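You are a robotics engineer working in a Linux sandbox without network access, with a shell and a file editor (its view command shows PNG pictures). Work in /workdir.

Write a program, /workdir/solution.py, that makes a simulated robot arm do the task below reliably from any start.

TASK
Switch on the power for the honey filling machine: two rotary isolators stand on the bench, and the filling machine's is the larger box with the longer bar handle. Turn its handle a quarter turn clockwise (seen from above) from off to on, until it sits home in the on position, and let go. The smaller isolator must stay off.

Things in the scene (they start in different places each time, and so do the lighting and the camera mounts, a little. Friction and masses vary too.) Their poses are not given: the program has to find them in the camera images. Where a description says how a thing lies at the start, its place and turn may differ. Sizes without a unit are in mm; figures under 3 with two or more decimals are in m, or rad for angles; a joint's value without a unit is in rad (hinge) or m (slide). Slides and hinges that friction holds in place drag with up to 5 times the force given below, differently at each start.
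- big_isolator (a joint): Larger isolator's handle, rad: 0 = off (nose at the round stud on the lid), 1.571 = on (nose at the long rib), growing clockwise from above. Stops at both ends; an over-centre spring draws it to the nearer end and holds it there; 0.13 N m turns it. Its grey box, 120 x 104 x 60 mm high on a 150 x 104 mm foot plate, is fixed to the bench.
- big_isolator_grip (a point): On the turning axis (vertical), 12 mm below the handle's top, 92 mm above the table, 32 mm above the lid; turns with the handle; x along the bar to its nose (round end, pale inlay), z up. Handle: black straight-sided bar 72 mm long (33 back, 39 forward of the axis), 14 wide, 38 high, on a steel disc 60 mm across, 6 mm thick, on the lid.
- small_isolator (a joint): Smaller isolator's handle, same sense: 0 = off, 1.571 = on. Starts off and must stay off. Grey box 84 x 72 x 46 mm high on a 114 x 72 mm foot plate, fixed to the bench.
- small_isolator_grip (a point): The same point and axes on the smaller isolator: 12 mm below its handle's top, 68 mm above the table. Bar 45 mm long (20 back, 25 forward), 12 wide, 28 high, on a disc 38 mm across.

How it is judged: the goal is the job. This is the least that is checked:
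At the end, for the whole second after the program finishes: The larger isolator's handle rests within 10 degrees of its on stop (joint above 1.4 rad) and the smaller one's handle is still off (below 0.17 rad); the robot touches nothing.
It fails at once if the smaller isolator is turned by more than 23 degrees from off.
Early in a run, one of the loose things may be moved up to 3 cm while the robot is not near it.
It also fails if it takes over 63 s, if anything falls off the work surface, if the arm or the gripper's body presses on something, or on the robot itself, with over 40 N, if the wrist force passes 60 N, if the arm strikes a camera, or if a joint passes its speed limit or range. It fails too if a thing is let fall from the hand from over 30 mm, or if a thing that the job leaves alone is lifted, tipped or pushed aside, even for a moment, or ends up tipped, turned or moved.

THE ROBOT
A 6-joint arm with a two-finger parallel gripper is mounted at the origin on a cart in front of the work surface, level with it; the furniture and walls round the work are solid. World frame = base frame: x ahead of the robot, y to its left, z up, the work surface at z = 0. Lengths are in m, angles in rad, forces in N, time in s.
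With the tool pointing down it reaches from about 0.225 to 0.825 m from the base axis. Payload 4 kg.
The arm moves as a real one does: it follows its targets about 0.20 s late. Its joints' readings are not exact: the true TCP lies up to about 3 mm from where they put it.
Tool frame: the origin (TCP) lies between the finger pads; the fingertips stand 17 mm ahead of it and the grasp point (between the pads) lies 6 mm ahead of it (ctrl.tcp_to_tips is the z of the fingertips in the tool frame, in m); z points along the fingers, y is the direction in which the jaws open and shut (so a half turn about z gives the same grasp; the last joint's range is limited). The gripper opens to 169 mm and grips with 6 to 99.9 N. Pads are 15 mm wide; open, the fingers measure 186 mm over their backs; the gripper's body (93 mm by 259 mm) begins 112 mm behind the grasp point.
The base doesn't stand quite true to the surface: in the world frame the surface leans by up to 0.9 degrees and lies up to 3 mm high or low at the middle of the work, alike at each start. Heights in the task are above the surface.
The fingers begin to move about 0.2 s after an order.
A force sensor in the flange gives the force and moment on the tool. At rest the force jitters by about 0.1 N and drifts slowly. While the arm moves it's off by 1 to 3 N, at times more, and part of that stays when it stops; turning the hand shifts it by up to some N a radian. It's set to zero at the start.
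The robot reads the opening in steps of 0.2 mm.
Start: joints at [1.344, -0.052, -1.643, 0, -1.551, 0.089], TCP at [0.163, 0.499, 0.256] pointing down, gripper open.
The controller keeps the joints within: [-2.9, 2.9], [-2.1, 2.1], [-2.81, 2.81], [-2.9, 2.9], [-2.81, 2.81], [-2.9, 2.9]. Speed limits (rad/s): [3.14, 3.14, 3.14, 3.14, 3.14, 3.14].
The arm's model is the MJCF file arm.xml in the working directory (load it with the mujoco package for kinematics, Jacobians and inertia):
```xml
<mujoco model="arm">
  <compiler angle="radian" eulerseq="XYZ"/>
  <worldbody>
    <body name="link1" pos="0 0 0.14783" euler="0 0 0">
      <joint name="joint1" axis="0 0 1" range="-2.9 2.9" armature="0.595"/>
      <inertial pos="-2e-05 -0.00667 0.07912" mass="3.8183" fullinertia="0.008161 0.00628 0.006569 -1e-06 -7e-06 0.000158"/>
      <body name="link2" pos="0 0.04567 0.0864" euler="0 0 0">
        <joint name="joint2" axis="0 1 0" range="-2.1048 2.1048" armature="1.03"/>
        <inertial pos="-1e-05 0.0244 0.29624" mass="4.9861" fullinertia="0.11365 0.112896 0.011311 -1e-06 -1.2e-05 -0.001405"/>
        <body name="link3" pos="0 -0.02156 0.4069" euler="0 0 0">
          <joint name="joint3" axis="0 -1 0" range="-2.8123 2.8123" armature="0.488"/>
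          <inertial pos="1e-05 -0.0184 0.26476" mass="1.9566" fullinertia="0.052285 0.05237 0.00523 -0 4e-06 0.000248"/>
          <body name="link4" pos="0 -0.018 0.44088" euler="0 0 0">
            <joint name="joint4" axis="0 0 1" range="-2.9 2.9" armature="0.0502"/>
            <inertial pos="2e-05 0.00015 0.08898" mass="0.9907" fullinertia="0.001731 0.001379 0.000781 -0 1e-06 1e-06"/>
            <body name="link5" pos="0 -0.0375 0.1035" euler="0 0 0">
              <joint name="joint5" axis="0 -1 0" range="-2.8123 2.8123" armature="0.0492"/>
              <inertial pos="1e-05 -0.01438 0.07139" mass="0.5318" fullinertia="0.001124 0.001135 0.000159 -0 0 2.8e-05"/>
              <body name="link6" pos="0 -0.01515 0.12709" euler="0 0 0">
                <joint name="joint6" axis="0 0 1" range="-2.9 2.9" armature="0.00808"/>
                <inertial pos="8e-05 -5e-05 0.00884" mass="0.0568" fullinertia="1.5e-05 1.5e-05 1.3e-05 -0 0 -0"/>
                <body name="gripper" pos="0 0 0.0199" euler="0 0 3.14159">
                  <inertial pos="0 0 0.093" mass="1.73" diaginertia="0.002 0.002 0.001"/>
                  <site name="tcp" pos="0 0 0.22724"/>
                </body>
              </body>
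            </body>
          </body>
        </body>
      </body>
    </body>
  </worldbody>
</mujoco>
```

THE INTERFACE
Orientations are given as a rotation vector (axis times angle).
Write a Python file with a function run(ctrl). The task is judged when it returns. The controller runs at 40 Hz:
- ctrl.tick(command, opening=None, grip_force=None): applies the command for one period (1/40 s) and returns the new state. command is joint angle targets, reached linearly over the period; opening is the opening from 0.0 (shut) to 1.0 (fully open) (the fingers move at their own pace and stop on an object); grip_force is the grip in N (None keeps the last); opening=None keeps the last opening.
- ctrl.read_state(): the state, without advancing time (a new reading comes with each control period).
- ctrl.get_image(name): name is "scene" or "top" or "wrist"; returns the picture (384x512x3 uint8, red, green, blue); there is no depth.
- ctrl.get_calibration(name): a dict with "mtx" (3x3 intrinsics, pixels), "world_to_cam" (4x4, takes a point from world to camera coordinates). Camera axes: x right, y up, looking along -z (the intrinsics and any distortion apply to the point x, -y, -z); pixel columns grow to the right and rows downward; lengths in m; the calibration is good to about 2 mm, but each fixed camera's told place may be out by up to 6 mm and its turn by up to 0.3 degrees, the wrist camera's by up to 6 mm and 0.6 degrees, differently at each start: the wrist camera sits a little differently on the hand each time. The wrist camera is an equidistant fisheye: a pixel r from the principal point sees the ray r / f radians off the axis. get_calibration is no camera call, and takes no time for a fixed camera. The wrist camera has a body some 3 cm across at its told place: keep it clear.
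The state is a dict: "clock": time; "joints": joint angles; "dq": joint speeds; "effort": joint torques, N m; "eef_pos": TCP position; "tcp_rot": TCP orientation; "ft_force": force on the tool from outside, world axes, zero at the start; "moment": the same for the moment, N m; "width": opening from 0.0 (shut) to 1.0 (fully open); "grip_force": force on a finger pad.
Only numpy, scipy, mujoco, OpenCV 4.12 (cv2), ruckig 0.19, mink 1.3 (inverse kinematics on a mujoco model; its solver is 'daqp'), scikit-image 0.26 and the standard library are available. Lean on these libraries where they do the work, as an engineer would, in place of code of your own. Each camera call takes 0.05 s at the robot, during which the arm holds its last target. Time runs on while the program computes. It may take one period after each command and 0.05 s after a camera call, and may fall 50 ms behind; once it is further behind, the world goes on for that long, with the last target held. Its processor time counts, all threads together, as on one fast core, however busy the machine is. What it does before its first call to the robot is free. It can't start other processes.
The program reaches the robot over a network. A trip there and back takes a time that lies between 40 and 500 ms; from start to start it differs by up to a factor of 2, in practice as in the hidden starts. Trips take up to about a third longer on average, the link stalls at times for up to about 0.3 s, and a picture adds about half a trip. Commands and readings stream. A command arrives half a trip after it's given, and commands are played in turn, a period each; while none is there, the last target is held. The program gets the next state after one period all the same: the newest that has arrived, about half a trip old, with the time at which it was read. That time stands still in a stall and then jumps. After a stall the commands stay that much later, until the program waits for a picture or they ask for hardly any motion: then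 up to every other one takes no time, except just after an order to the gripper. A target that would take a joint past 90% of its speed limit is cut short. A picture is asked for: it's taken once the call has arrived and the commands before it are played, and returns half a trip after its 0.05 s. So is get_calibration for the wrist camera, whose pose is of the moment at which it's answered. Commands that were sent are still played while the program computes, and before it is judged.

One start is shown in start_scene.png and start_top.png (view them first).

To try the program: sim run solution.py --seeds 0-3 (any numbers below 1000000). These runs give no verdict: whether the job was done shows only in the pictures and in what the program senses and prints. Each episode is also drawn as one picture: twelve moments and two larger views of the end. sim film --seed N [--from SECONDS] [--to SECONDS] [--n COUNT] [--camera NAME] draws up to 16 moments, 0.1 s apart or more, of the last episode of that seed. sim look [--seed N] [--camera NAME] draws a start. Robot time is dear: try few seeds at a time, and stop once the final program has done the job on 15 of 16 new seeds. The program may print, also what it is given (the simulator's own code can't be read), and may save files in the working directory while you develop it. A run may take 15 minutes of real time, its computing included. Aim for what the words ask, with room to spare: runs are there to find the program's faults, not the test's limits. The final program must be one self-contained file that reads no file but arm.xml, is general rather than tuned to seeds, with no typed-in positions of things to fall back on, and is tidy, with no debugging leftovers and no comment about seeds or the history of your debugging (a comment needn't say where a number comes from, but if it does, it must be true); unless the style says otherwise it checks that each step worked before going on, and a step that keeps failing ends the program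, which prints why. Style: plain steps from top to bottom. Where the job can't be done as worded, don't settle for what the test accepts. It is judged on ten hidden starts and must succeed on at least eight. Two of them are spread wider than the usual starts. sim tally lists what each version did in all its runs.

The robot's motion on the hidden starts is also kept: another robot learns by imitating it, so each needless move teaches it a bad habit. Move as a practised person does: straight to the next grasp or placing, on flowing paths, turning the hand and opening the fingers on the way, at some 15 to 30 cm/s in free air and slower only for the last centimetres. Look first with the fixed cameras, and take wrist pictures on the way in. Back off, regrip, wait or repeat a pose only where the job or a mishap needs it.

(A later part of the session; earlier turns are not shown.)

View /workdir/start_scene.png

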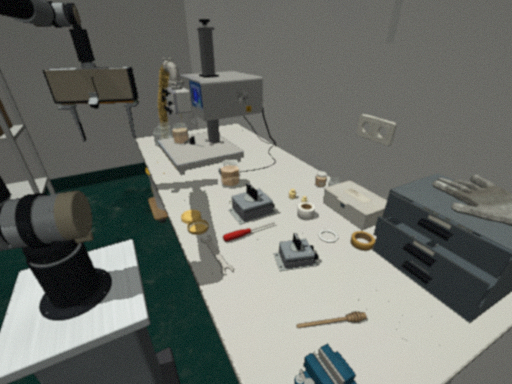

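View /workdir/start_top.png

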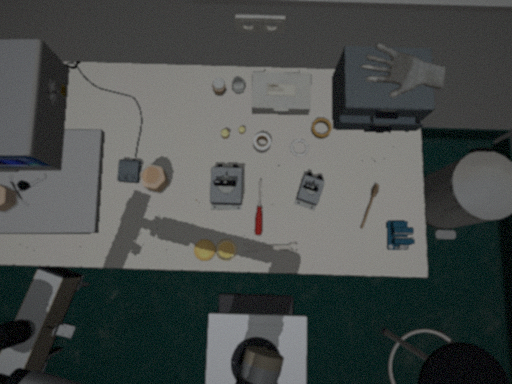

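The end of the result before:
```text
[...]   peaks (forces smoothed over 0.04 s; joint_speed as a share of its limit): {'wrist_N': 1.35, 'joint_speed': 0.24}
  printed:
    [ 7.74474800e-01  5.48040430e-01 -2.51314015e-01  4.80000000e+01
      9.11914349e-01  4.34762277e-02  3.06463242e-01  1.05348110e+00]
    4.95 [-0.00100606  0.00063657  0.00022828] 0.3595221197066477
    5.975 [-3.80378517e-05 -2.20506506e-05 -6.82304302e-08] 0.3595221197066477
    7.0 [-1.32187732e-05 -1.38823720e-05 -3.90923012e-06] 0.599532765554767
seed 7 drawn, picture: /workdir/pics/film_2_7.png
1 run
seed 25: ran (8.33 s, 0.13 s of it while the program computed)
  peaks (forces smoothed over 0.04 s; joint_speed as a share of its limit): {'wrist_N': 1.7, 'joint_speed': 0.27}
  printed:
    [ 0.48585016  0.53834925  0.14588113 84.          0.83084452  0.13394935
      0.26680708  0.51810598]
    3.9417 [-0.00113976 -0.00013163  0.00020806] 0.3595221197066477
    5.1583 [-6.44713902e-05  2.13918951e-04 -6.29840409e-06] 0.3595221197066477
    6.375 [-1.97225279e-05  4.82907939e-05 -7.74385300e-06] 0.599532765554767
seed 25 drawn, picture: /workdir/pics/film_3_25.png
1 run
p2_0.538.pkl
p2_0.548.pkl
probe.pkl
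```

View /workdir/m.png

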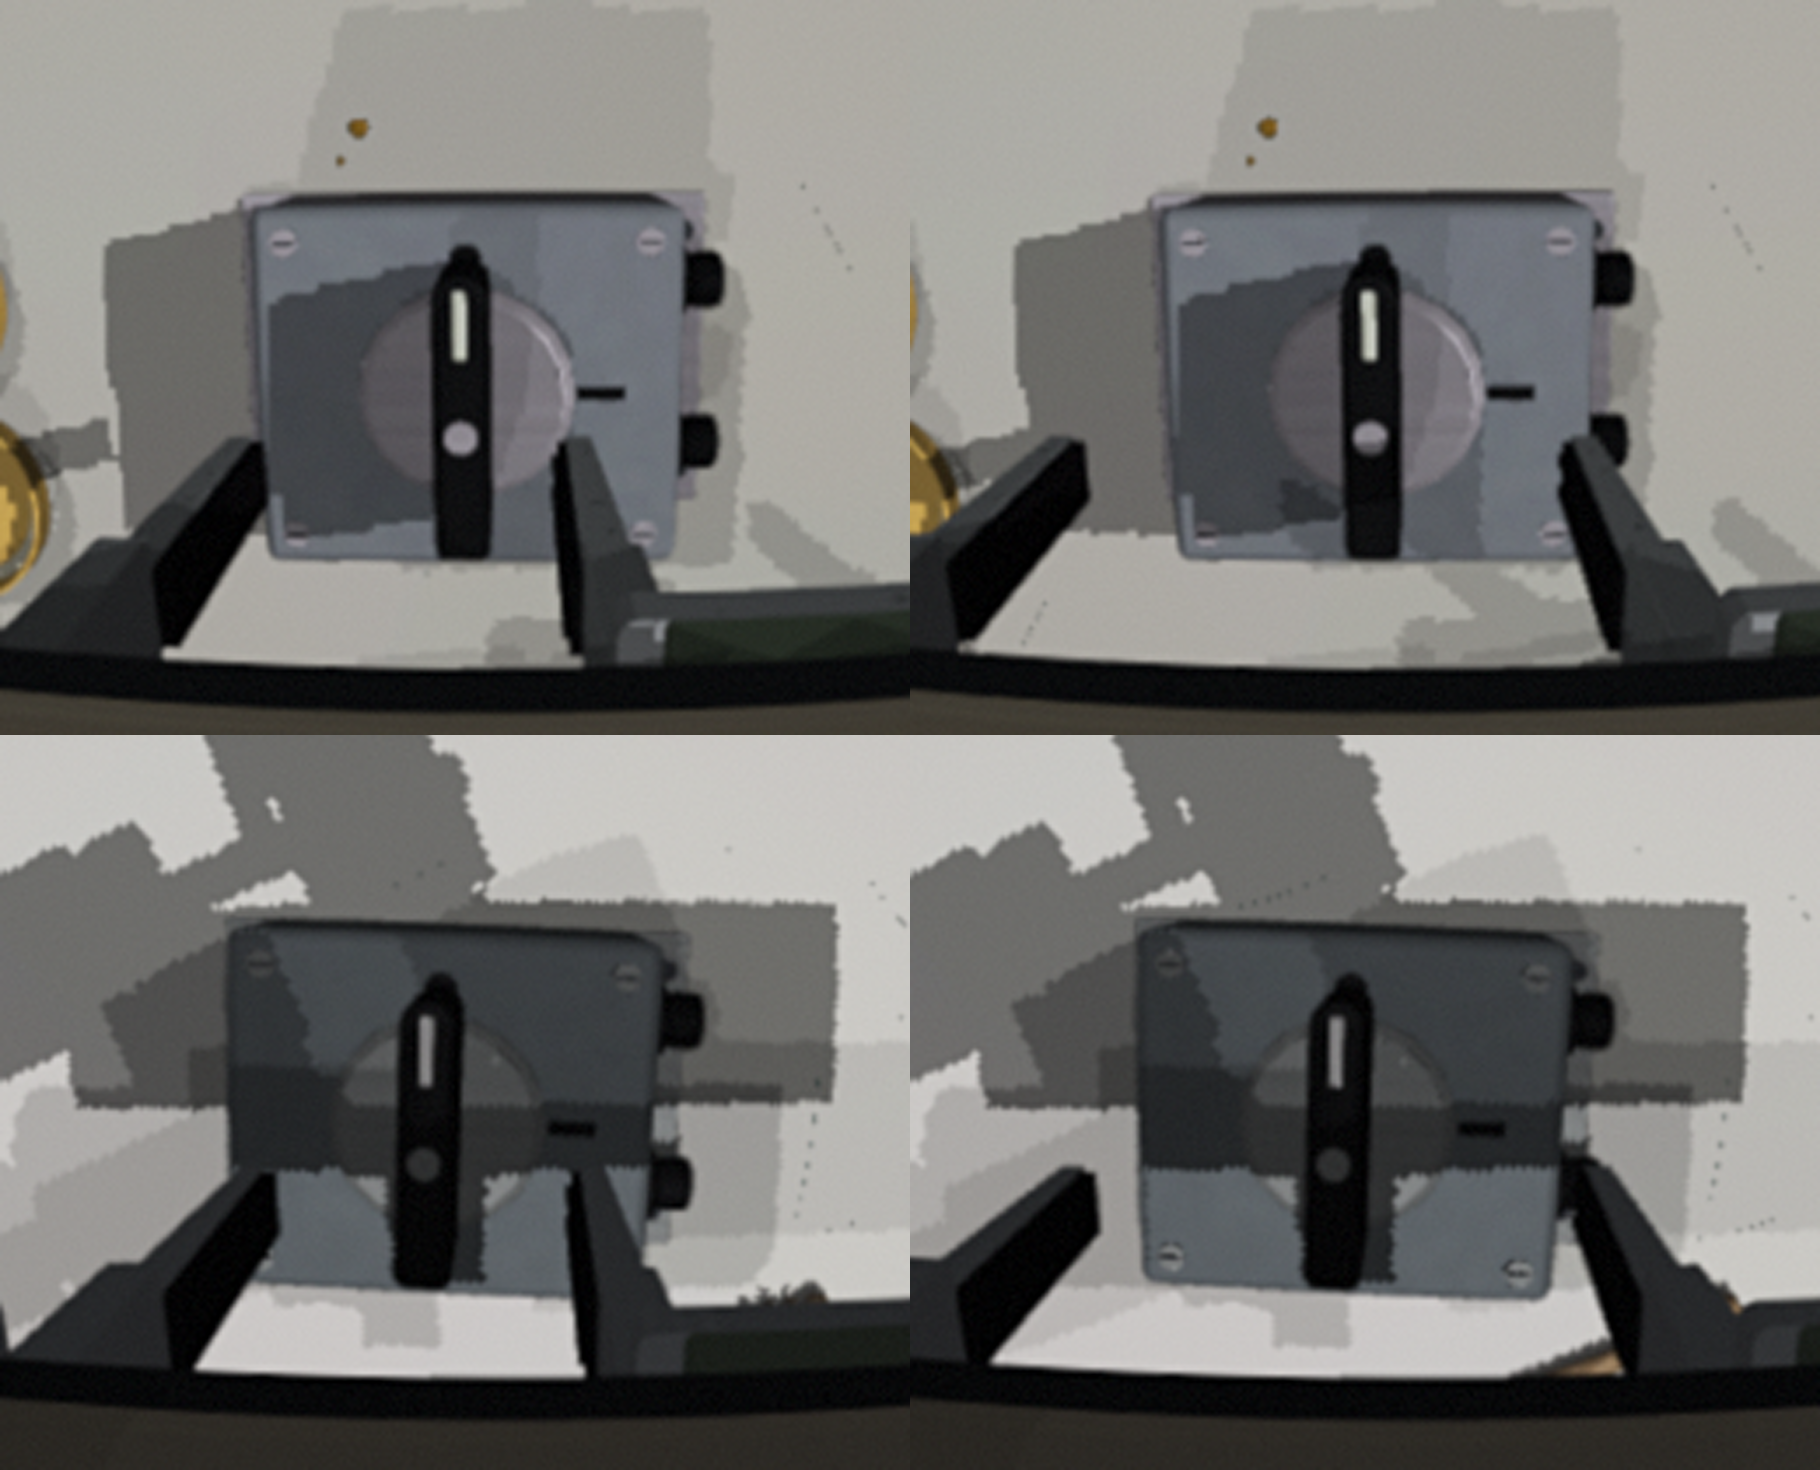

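```bash
cd /workdir; cat > w.py <<'E'
import cv2,numpy as np,pickle,glob
from scipy.spatial.transform import Rotation as R
np.set_printoptions(precision=4,suppress=True,linewidth=160)
def TT(s):
    T=np.eye(4);T[:3,:3]=R.from_rotvec(s['tcp_rot']).as_matrix();T[:3,3]=s['eef_pos'];return T
def fish(K,M,p):
    c=(p@M[:3,:3].T+M[:3,3])*[1,-1,-1];r=np.hypot(c[...,0],c[...,1])
    return K[:2,2]+K[0,0]*c[...,:2]*(np.arctan2(r,c[...,2])/np.maximum(r,1e-9))[...,None]
if __name__=='__main__':
  rows=[]
  for f in sorted(glob.glob('d/p2*')):
    o=pickle.load(open(f,'rb'))
    M0=o['wcal0']['world_to_cam']@TT(o['s0']);M1=o['wcal1']['world_to_cam']@TT(o['s1']);K=o['wcal0']['mtx']
    print(K.ravel());print(np.linalg.inv(M0)[:3]);print(np.linalg.inv(M1)[:3])
    im,s=o['w'][2];w=s['width']*.169/2
    g=(255*(im/255.)**.5).astype(np.uint8)[...,::-1]
    big=cv2.resize(g,None,fx=7,fy=7,interpolation=cv2.INTER_CUBIC)
    for sg in (1,-1):
        P=np.array([[.0075,sg*w,.017],[-.0075,sg*w,.017],[-.0075,sg*w,-.03],[.0075,sg*w,-.03]])
        cv2.polylines(big,[((fish(K,M0,P)+.5)*7).astype(np.int32)],True,(0,0,255))
    rows.append(big[130*7:285*7,110*7:370*7])
    for k in range(0,len(o['log']),8):
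        p,q,s=o['log'][k];print(round(s['clock'],2),p,s['eef_pos'],round(s['width'],3),s['ft_force'].round(1))
  cv2.imwrite('m.png',rows[0]);cv2.imwrite('m2.png',rows[1])
E
python w.py
```

View /workdir/m.png

View /workdir/m2.png

```text
[319.9548   0.     260.5728   0.     319.9548 189.9709   0.       0.       1.    ]
[[-0.0006  0.9781  0.2084  0.0712]
 [ 1.      0.0005  0.0007  0.0221]
 [ 0.0006  0.2084 -0.9781 -0.2071]]
[[-0.0006  0.9781  0.2084  0.0712]
 [ 1.      0.0005  0.0007  0.0221]
 [ 0.0006  0.2084 -0.9781 -0.2071]]
1.1 [0.1607 0.4981 0.2542 1.2575] [0.1607 0.4981 0.2542] 1.0 [-0.   0.   0.2]
1.3 [0.1664 0.4928 0.2527 1.2606] [0.1607 0.4981 0.2542] 1.0 [0.1 0.  0. ]
1.5 [0.1934 0.4677 0.2456 1.2756] [0.1607 0.4981 0.2542] 1.0 [-0.3 -0.3  0.2]
1.7 [0.2399 0.4243 0.2334 1.3012] [0.1603 0.498  0.2547] 1.0 [-0.9  0.4  0.9]
1.9 [0.2899 0.3777 0.2203 1.3288] [0.1658 0.494  0.2528] 0.789 [-1.5  2.1  2. ]
2.1 [0.3399 0.331  0.2071 1.3565] [0.1903 0.4715 0.2465] 0.492 [-1.2  0.5  0.6]
2.3 [0.3899 0.2844 0.194  1.3841] [0.2331 0.4327 0.2357] 0.362 [-1.6  0.4  0.9]
2.5 [0.4399 0.2377 0.1809 1.4117] [0.2815 0.3865 0.2229] 0.361 [-1.5 -1.3  0.5]
2.7 [0.4891 0.1918 0.1679 1.4389] [0.3312 0.3403 0.2101] 0.36 [-0.2 -0.4  0.9]
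2.9 [0.5251 0.1583 0.1585 1.4587] [0.3811 0.294  0.1979] 0.36 [0.  0.  0.7]
3.1 [0.5378 0.1464 0.1551 1.4658] [0.4292 0.2465 0.1826] 0.36 [-0.9 -0.2  0.6]
4.02 [0.5383 0.1459 0.155  1.4661] [0.537  0.1456 0.1551] 0.36 [-0.5  0.3 -0.3]
4.22 [0.5383 0.1459 0.155  1.4661] [0.5379 0.1458 0.1551] 0.36 [-0.4  0.3  0.9]
4.42 [0.5383 0.1459 0.155  1.4661] [0.5382 0.1459 0.155 ] 0.36 [-0.4 -0.2  0.7]
5.33 [0.5383 0.1459 0.155  1.4661] [0.5383 0.1462 0.155 ] 0.36 [-1.   0.1  0.9]
5.53 [0.5383 0.1459 0.155  1.4661] [0.5382 0.1462 0.155 ] 0.36 [-0.6  0.6  0.8]
[319.9548   0.     260.5728   0.     319.9548 189.9709   0.       0.       1.    ]
[[-0.0006  0.9781  0.2084  0.0712]
 [ 1.      0.0005  0.0007  0.0221]
 [ 0.0006  0.2084 -0.9781 -0.2071]]
[[-0.0006  0.9781  0.2084  0.0712]
 [ 1.      0.0005  0.0007  0.0221]
 [ 0.0006  0.2084 -0.9781 -0.2071]]
0.82 [0.1607 0.4981 0.2542 1.2575] [0.1607 0.4981 0.2542] 1.0 [-0.2 -0.   0. ]
1.02 [0.1636 0.4925 0.2534 1.2543] [0.1607 0.4981 0.2542] 1.0 [ 0.4  0.6 -0.1]
1.22 [0.1776 0.4655 0.2499 1.2392] [0.1606 0.4982 0.2545] 1.0 [ 0.5 -0.2  0.1]
1.42 [0.2016 0.419  0.2437 1.2132] [0.1609 0.4964 0.2541] 0.896 [-1.   0.2  0. ]
1.62 [0.2275 0.369  0.2371 1.1852] [0.1696 0.4804 0.2518] 0.603 [-1.6  1.4  0.8]
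1.82 [0.2533 0.319  0.2305 1.1572] [0.1893 0.4438 0.2474] 0.372 [-0.3 -0.3  0.7]
2.02 [0.2791 0.269  0.2239 1.1292] [0.2144 0.3966 0.2414] 0.361 [1.5 0.1 0.6]
2.22 [0.305  0.219  0.2172 1.1011] [0.2401 0.3468 0.2349] 0.36 [-1.1 -0.4 -0.4]
2.42 [0.3308 0.169  0.2106 1.0731] [0.266  0.2969 0.2282] 0.36 [-0.1  0.6  0.8]
2.62 [0.3567 0.119  0.204  1.0451] [0.2917 0.247  0.2215] 0.36 [ 0.6 -0.4  0.2]
2.82 [0.3825 0.069  0.1974 1.0171] [0.3168 0.1966 0.2148] 0.36 [ 0.9 -0.7 -0.7]
3.02 [0.4083 0.019  0.1908 0.9891] [0.3426 0.147  0.2087] 0.36 [-0.3 -0.7  0.5]
3.22 [ 0.4342 -0.031   0.1842  0.9611] [0.3668 0.0968 0.2004] 0.36 [ 0.4 -1.   0.1]
3.42 [ 0.46   -0.081   0.1775  0.9331] [0.392  0.0472 0.1934] 0.36 [-0.6 -0.3  0.5]
3.62 [ 0.4859 -0.131   0.1709  0.9051] [ 0.4176 -0.0024  0.187 ] 0.36 [-0.1 -0.3 -0.2]
3.82 [ 0.5117 -0.181   0.1643  0.8771] [ 0.4433 -0.052   0.1806] 0.36 [-0.1  0.1  0.3]
4.02 [ 0.5345 -0.2252  0.1585  0.8524] [ 0.469  -0.1018  0.1743] 0.36 [ 1.  -0.9 -0.3]
4.22 [ 0.5463 -0.2479  0.1555  0.8397] [ 0.4948 -0.1516  0.1679] 0.36 [ 0.3 -2.9 -0.2]
4.42 [ 0.548  -0.2513  0.155   0.8378] [ 0.5191 -0.201   0.1617] 0.36 [ 0.8 -5.2  0.7]
5.15 [ 0.548  -0.2513  0.155   0.8378] [ 0.5467 -0.2507  0.1551] 0.36 [-1.7 -0.9  0.8]
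5.35 [ 0.548  -0.2513  0.155   0.8378] [ 0.5475 -0.2511  0.1551] 0.36 [-0.4 -1.9  0.1]
6.08 [ 0.548  -0.2513  0.155   0.8378] [ 0.548  -0.2513  0.155 ] 0.36 [ 0.3 -1.4 -0. ]
6.28 [ 0.548  -0.2513  0.155   0.8378] [ 0.548  -0.2513  0.155 ] 0.36 [ 0.3 -1.   0.2]
6.47 [ 0.548  -0.2513  0.155   0.8378] [ 0.548  -0.2513  0.155 ] 0.36 [ 0.2 -1.4  0.4]
```

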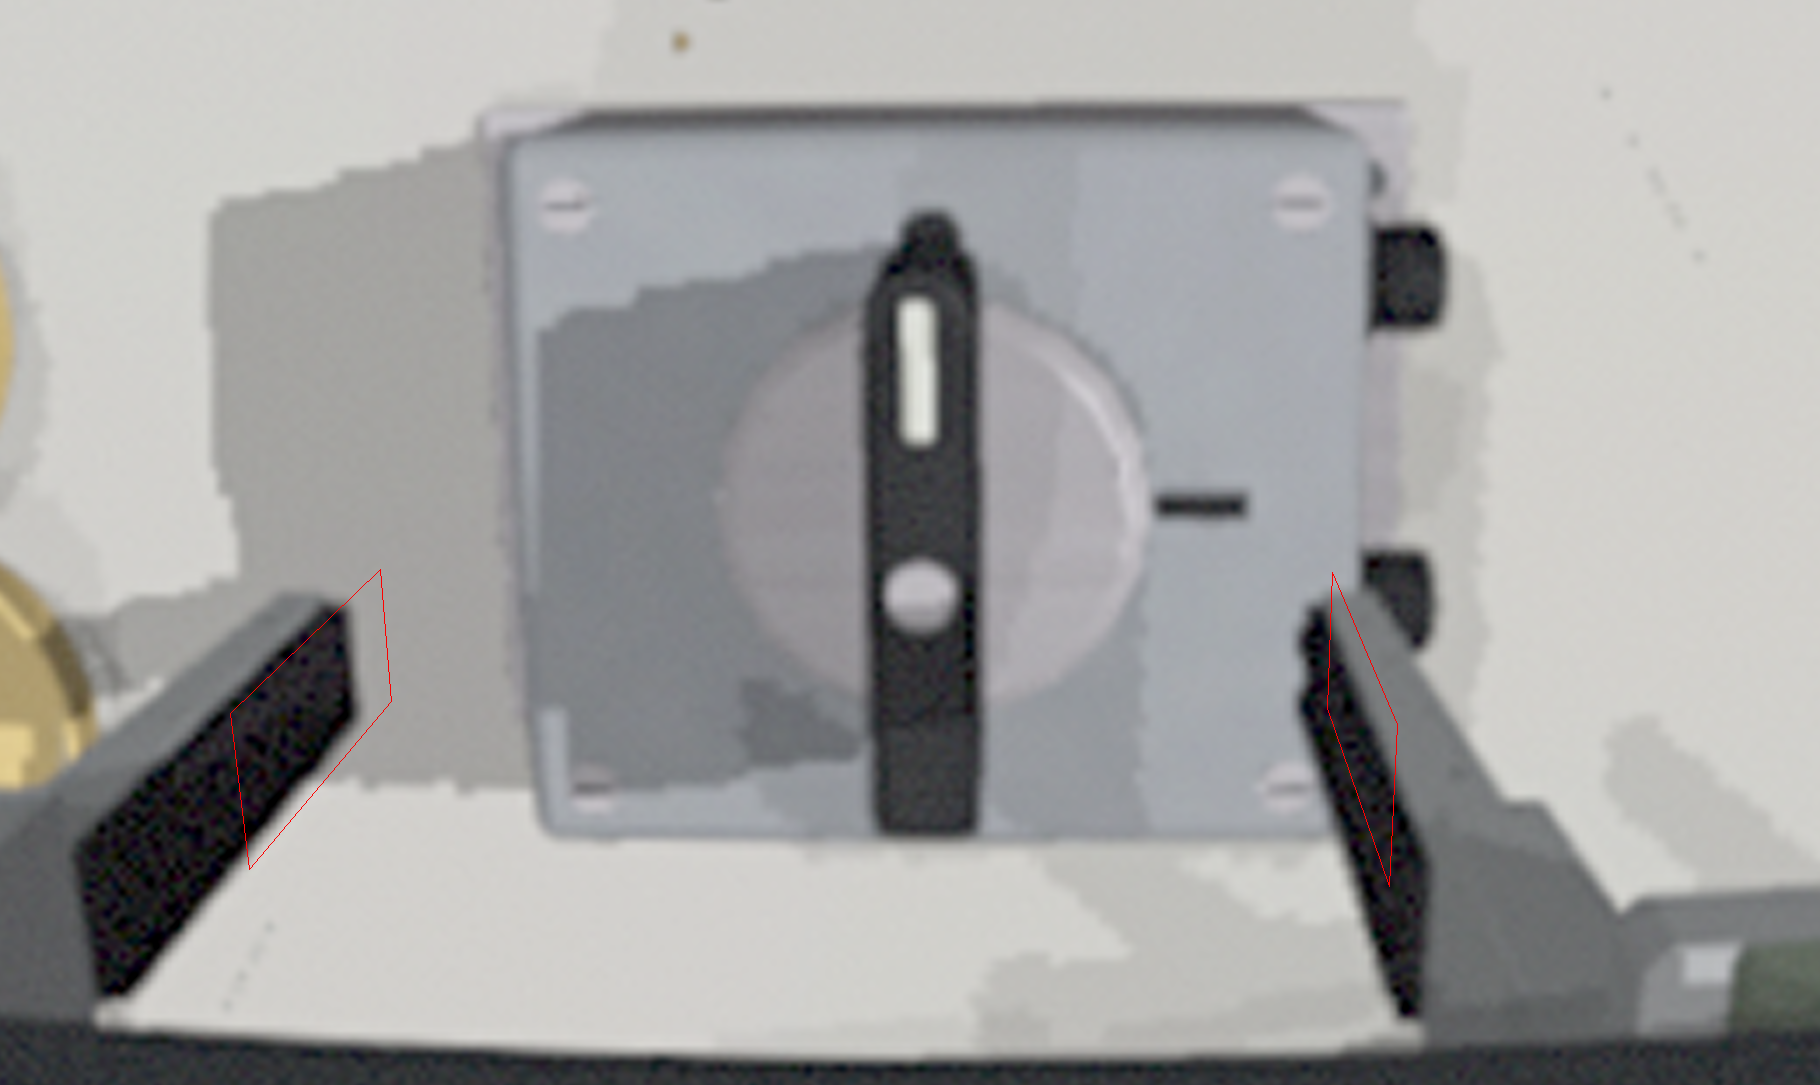

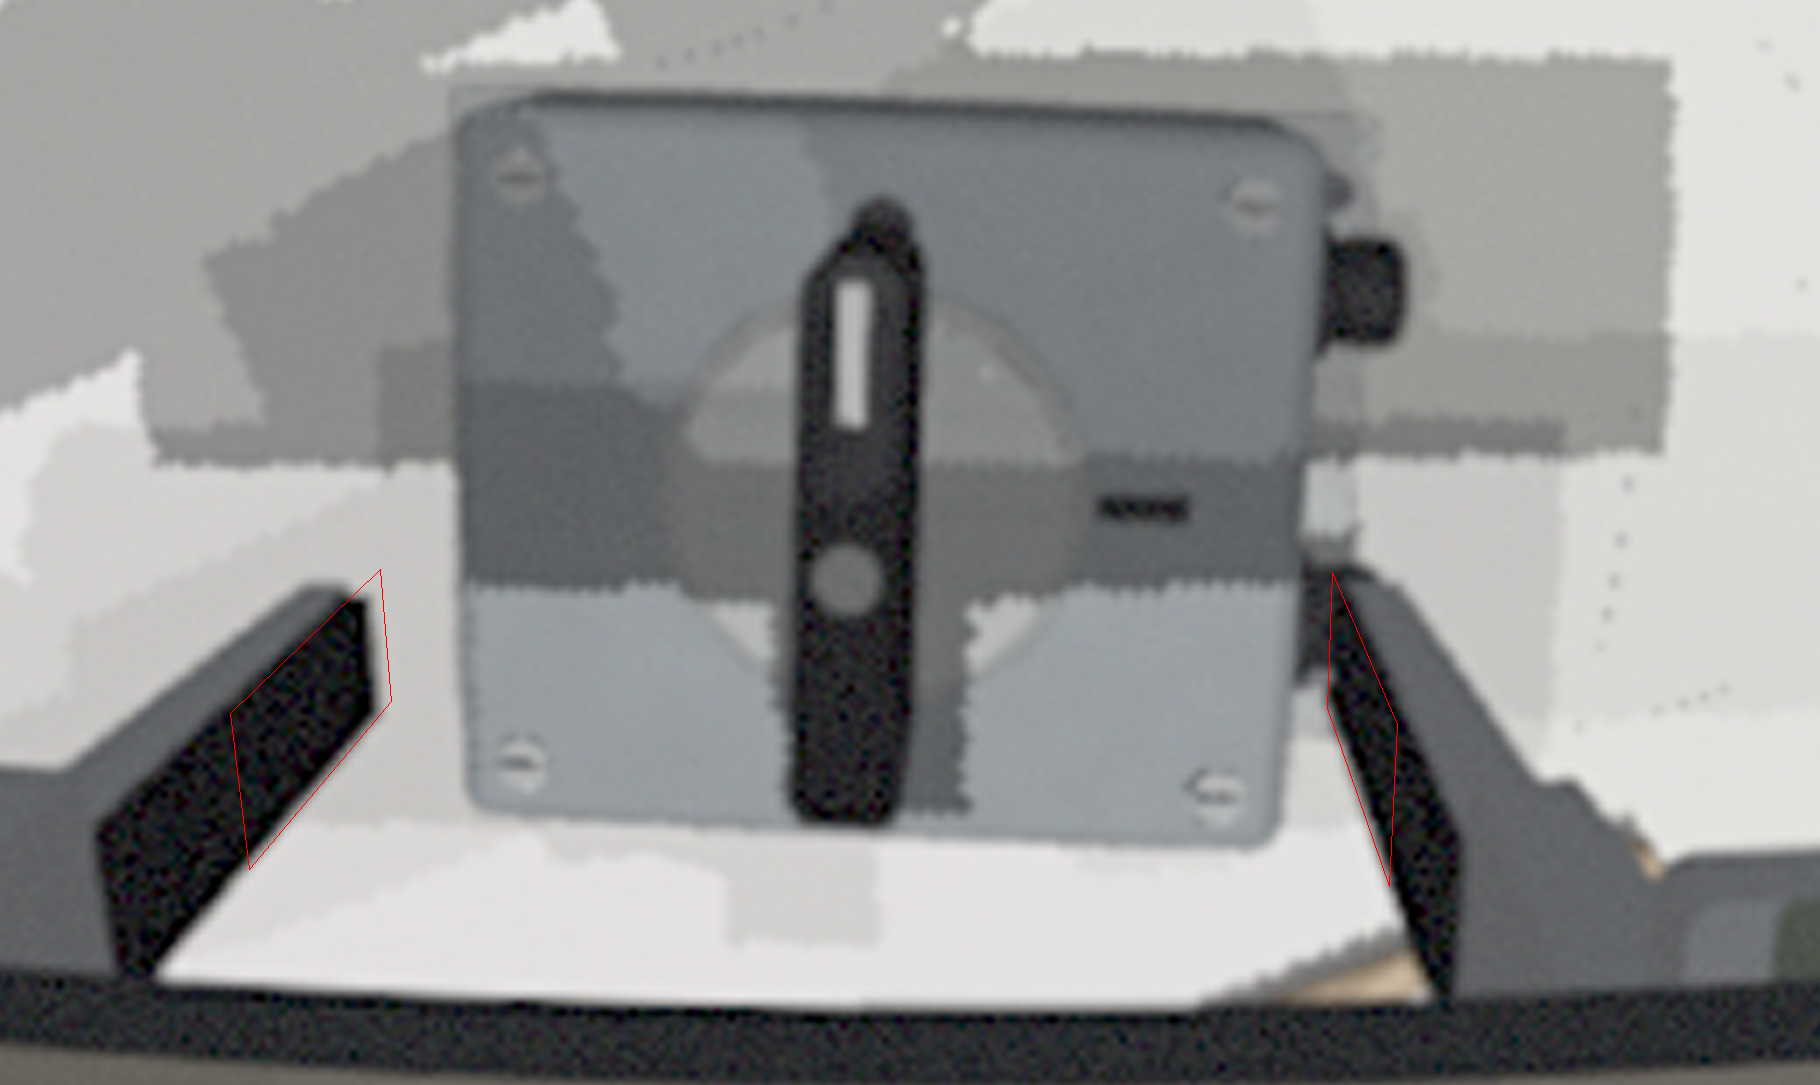

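```bash
cd /workdir; cat > fit.py <<'E'
from w import *
from scipy.optimize import least_squares
from scipy.ndimage import map_coordinates
def line(a,b,n,pol):
    a,b=np.array(a,float),np.array(b,float);t=(np.arange(n)[:,None]+.5)/n
    return np.c_[a+t*(b-a),np.tile((b-a)/np.linalg.norm(b-a),(n,1)),np.full(n,pol)]
def circle(c,r,n,pol):
    a=np.arange(n)*2*np.pi/n;z=0*a
    return np.c_[np.c_[np.cos(a),np.sin(a),z]*r+c,-np.sin(a),np.cos(a),z,np.full(n,pol)]
def poly(P,ns,pol): return np.vstack([line(P[i],P[(i+1)%len(P)],n,pol) for i,n in enumerate(ns) if n])
def rect(x0,x1,y0,y1,z,nx,ny,pol): return poly([(x0,y0,z),(x1,y0,z),(x1,y1,z),(x0,y1,z)],[nx,ny,nx,ny],pol)
def view(K,M,E):
    p=fish(K,M,E[:,:3]);t=fish(K,M,E[:,:3]+1e-4*E[:,3:6])-p;t/=np.linalg.norm(t,axis=1)[:,None]
    return p,np.c_[-t[:,1],t[:,0]]   # outward for ccw seen from the camera
def pose(x):
    T=np.eye(4);T[:3,:3]=R.from_rotvec(x[3:6]).as_matrix();T[:3,3]=x[:3];return T
def pads(w,G):
    hx,hx2,zt,zr,dy=G;y=w/2+dy
    A=[(hx,y,zt),(-hx,y,zt),(-hx2,y,zr),(hx2,y,zr)]
    B=[(a,-b,c) for a,b,c in A]
    return np.vstack([poly(A,[8,20,8,20],PS),poly(B,[8,20,8,20],-PS)])
PS=1
def coarse(g,p,n,pol,r):
    L=cv2.GaussianBlur(np.log(g+10),(0,0),1);gx=cv2.Sobel(L,-1,1,0)/8;gy=cv2.Sobel(L,-1,0,1)/8
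    S=0
    for (u,v),(a,b),s in zip(np.rint(p).astype(int),n,pol):
        d=a*gx[v-r:v+r+1,u-r:u+r+1]+b*gy[v-r:v+r+1,u-r:u+r+1]
        S=S+np.clip(d*s if s else abs(d),-.1,.1)*10
    i,j=np.unravel_index(S.argmax(),S.shape);return S.max()/len(p),np.array([j-r,i-r])
def snap(g,p,n,pol,r):
    t=np.arange(-r-.75,r+.76,.25);q=p[:,None]+t[:,None]*n[:,None]
    I=map_coordinates(g,[q[...,1],q[...,0]],order=1)
    d=I[:,4:]-I[:,:-4];m=(I[:,4:]+I[:,:-4])/2;t=t[2:-2]
    d=np.where(pol[:,None]==0,abs(d),d*pol[:,None])
    k=d.argmax(1);i=np.arange(len(p));ok=(k>0)&(k<len(t)-1)&(d[i,k]>1.5+.04*m[i,k])
    w=np.maximum(d-.6*d[i,k][:,None],0)*(abs(t-t[k][:,None])<=1)+1e-9
    return p+n*((w*t).sum(1)/w.sum(1))[:,None],ok
def gray(im): return cv2.GaussianBlur(cv2.cvtColor(im,cv2.COLOR_RGB2GRAY).astype(np.float32),(0,0),.6)
def draw(im,pts,oks):
    big=cv2.resize((255*(im/255.)**.5).astype(np.uint8)[...,::-1],None,fx=5,fy=5,interpolation=cv2.INTER_CUBIC)
    for p,o in zip(pts,oks): cv2.circle(big,tuple(((p+.5)*5).astype(int).tolist()),1,(0,255,0) if o else (0,0,255),-1)
    return big[120*5:290*5,50*5:430*5]
if __name__=='__main__':
    o=pickle.load(open('d/probe.pkl','rb'));K=o['wrist'][1]['mtx'];M0=o['wrist'][1]['world_to_cam']@TT(o['s'])
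    D=[(0,o['wrist'][0],o['s'])]
    for k,f in enumerate(sorted(glob.glob('d/p2*'))):
        o=pickle.load(open(f,'rb'));D+=[(k+1,)+o['w'][1],(k+1,)+o['w'][2]]
    G=np.array([.007,.007,.015,-.058,0]);X=np.zeros((3,6))
    def pr(d,G,X): E=pads(d[2]['width']*.169,G);return view(K,pose(X[d[0]])@M0,E)+(E[:,6],)
    T=[]
    for d in D:
        p,n,pol=pr(d,G,X);a,b=coarse(gray(d[1]),p,n,pol,14),coarse(gray(d[1]),p,n,-pol,14);print(a,b)
        if b[0]>a[0]:PS=-PS;a=b
        T.append((p+a[1],n,np.ones(len(p),bool)))
    for it,r in enumerate((4,3,2,2,2)):
        def res(v):
            G=v[:5];X=v[5:].reshape(3,6)
            return np.concatenate([(((pr(d,G,X)[0]-t)*n).sum(1))[ok]/.4 for d,(t,n,ok) in zip(D,T)]+[(X/([.003]*3+[.005]*3)).ravel(),(G-[.0075,.0075,.016,-.058,0])/[.002,.003,.002,.01,.001]])
        v=least_squares(res,np.r_[G,X.ravel()],loss='cauchy',x_scale=.001).x;G=v[:5];X=v[5:].reshape(3,6)
        T=[]
        for d in D:
            p,n,pol=pr(d,G,X);t,ok=snap(gray(d[1]),p,n,pol,r);T.append((t,n,ok))
        print(G*1e3,np.median(abs(res(v)))*.4)
    print(PS,X*1e3);pickle.dump(X,open('d/X.pkl','wb'))
    cv2.imwrite('m.png',np.vstack([draw(D[i][1],pr(D[i],G,X)[0],T[i][2])[400:] for i in (0,1,2,4)]))
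E
python fit.py
```

View /workdir/m.png

```text
(np.float64(0.94472088010628), array([-4,  2])) (np.float64(0.2753641345737945), array([-14,   2]))
(np.float64(0.7584278405626236), array([-3, -1])) (np.float64(0.34807742338179803), array([ 4, 11]))
(np.float64(0.9488548286531089), array([-3,  2])) (np.float64(0.3557583873875987), array([ 8, 12]))
(np.float64(0.7443119168680614), array([ 1, -6])) (np.float64(0.32111367233869), array([8, 8]))
(np.float64(0.9203513157020863), array([ 0, -1])) (np.float64(0.36907327095320236), array([12,  7]))
[  7.2355   7.2323  21.8476 -53.6311   2.1378] 1.28894075905792
[  8.5735   8.7501  24.3651 -53.5536   2.8077] 0.3463159964142522
[  8.6091   8.4355  24.9419 -53.2513   2.8693] 0.2331335528740116
[  8.539    8.4627  24.8504 -53.0594   2.9418] 0.2207572158678561
[  8.5017   8.4521  24.6497 -53.0438   2.9454] 0.21945619666881383
1 [[-2.152  -3.9646 -0.2571  1.4321  5.7669 -0.2301]
 [-2.1755 -4.2231 -1.7202 -1.6313  5.8445 -1.027 ]
 [-1.2253 -1.3137 -0.6814 -8.0015 -1.6694 -0.3361]]
```

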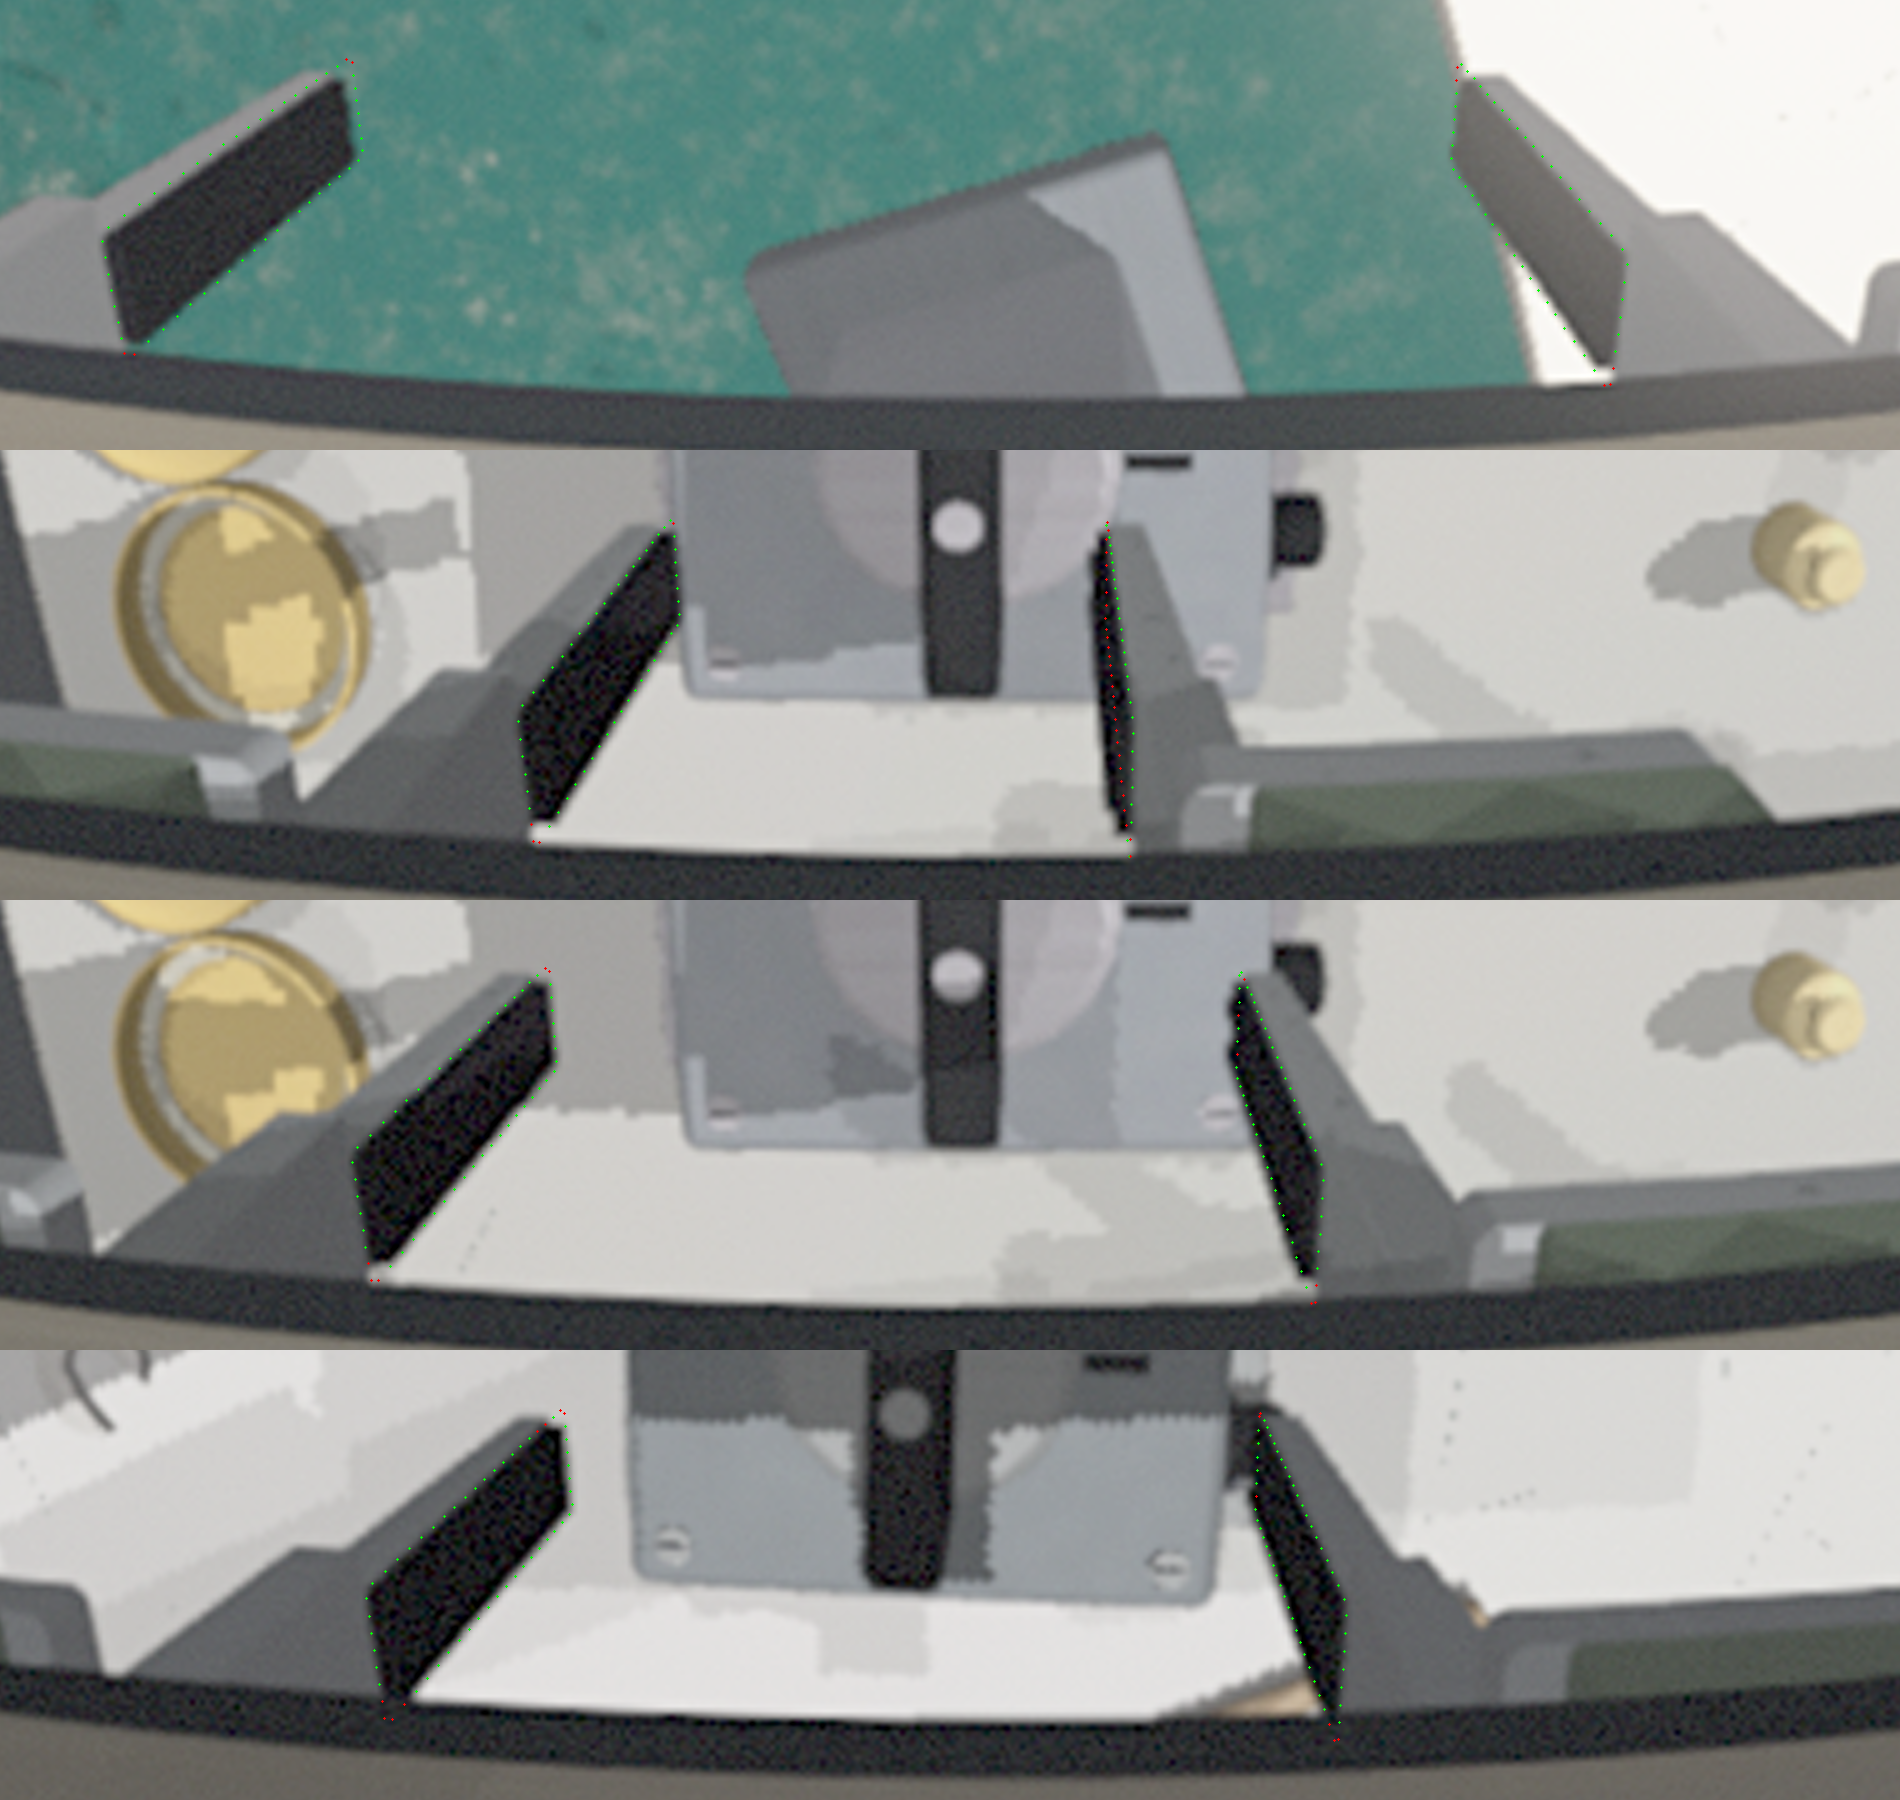

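```bash
cd /workdir; python - <<'E'
s=open('fit.py').read()
a=s.index('def pads');b=s.index('PS=1')
s=s[:a]+'''def pads(w,G):
    hx,th,zt,zr,dy=G;y=w/2+dy
    A=[(hx,y+th,zt),(hx,y,zt),(-hx,y,zt),(-hx,y,zr),(-hx,y+th,zr),(hx,y+th,zr)]
    B=[(a,-b,c) for a,b,c in A]
    ns=[1,8,20,2,8,20]
    return np.vstack([poly(A,ns,PS),poly(B,ns,-PS)])
'''+s[b:]
s=s.replace("G=np.array([.007,.007,.015,-.058,0])","G=np.array([.007,.002,.017,-.055,0])").replace("(G-[.0075,.0075,.016,-.058,0])/[.002,.003,.002,.01,.001]","(G-[.0075,.002,.017,-.055,0])/[.002,.003,.001,.01,.001]")
open('fit.py','w').write(s)
E
python fit.py
cat > meas.py <<'E'
from fit import *
X=pickle.load(open('d/X.pkl','rb'));rows=[]
for k,f in enumerate(sorted(glob.glob('d/p2*'))):
    o=pickle.load(open(f,'rb'));K=o['wcal0']['mtx'];M=pose(X[k+1])@o['wcal0']['world_to_cam']@TT(o['s0'])
    im,s=o['w'][2];W=M@np.linalg.inv(TT(s));b=o['b'];H=pose([b[1],b[2],0,0,0,np.radians(b[3])]);r=[]
    for z in (.06,.104):
        g=np.arange(-350,351)*.0002;U,V=np.meshgrid(g,-g)
        uv=fish(K,W@H,np.stack([U,V,0*U+z],-1)).astype(np.float32)
        a=cv2.remap((255*(im/255.)**.5).astype(np.uint8)[...,::-1].copy(),uv[...,0],uv[...,1],cv2.INTER_CUBIC)
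        a[::50,::4]=(0,0,255);a[::4,::50]=(0,0,255);r.append(a)
    rows.append(np.hstack(r))
cv2.imwrite('m2.png',np.vstack(rows))
E
python meas.py
```

View /workdir/m2.png

```text
(np.float64(0.9478013722267652), array([-4,  2])) (np.float64(0.2989499225361581), array([-13,   3]))
(np.float64(0.9755708039712995), array([-4,  3])) (np.float64(0.3486013160171059), array([1, 7]))
(np.float64(0.9938954416037236), array([-4,  2])) (np.float64(0.30844571445291113), array([ 8, 14]))
(np.float64(0.902376064484414), array([0, 2])) (np.float64(0.3408939094824916), array([ 7, 14]))
(np.float64(0.9364861956850784), array([-1,  1])) (np.float64(0.37912891325240694), array([-14, -11]))
[  6.9912   1.8896  16.4948 -55.035   -0.4176] 0.734501514631992
[  6.8668   2.6317  16.7998 -52.1263   0.3393] 0.1737951244179342
[  6.8806   2.6144  16.8428 -52.2229   0.361 ] 0.1677607762175999
[  6.8797   2.6189  16.8177 -52.1855   0.3528] 0.1691325011695466
[  6.8791   2.6174  16.8155 -52.1879   0.3505] 0.16938376155963383
1 [[-3.3088 -2.1659  0.8475 -2.195   0.8762  5.0581]
 [-3.0113 -3.0451 -0.5418  2.1173  3.1324  7.7125]
 [-2.257   0.1561  0.5726 -5.6961 -5.3553  9.3751]]
```

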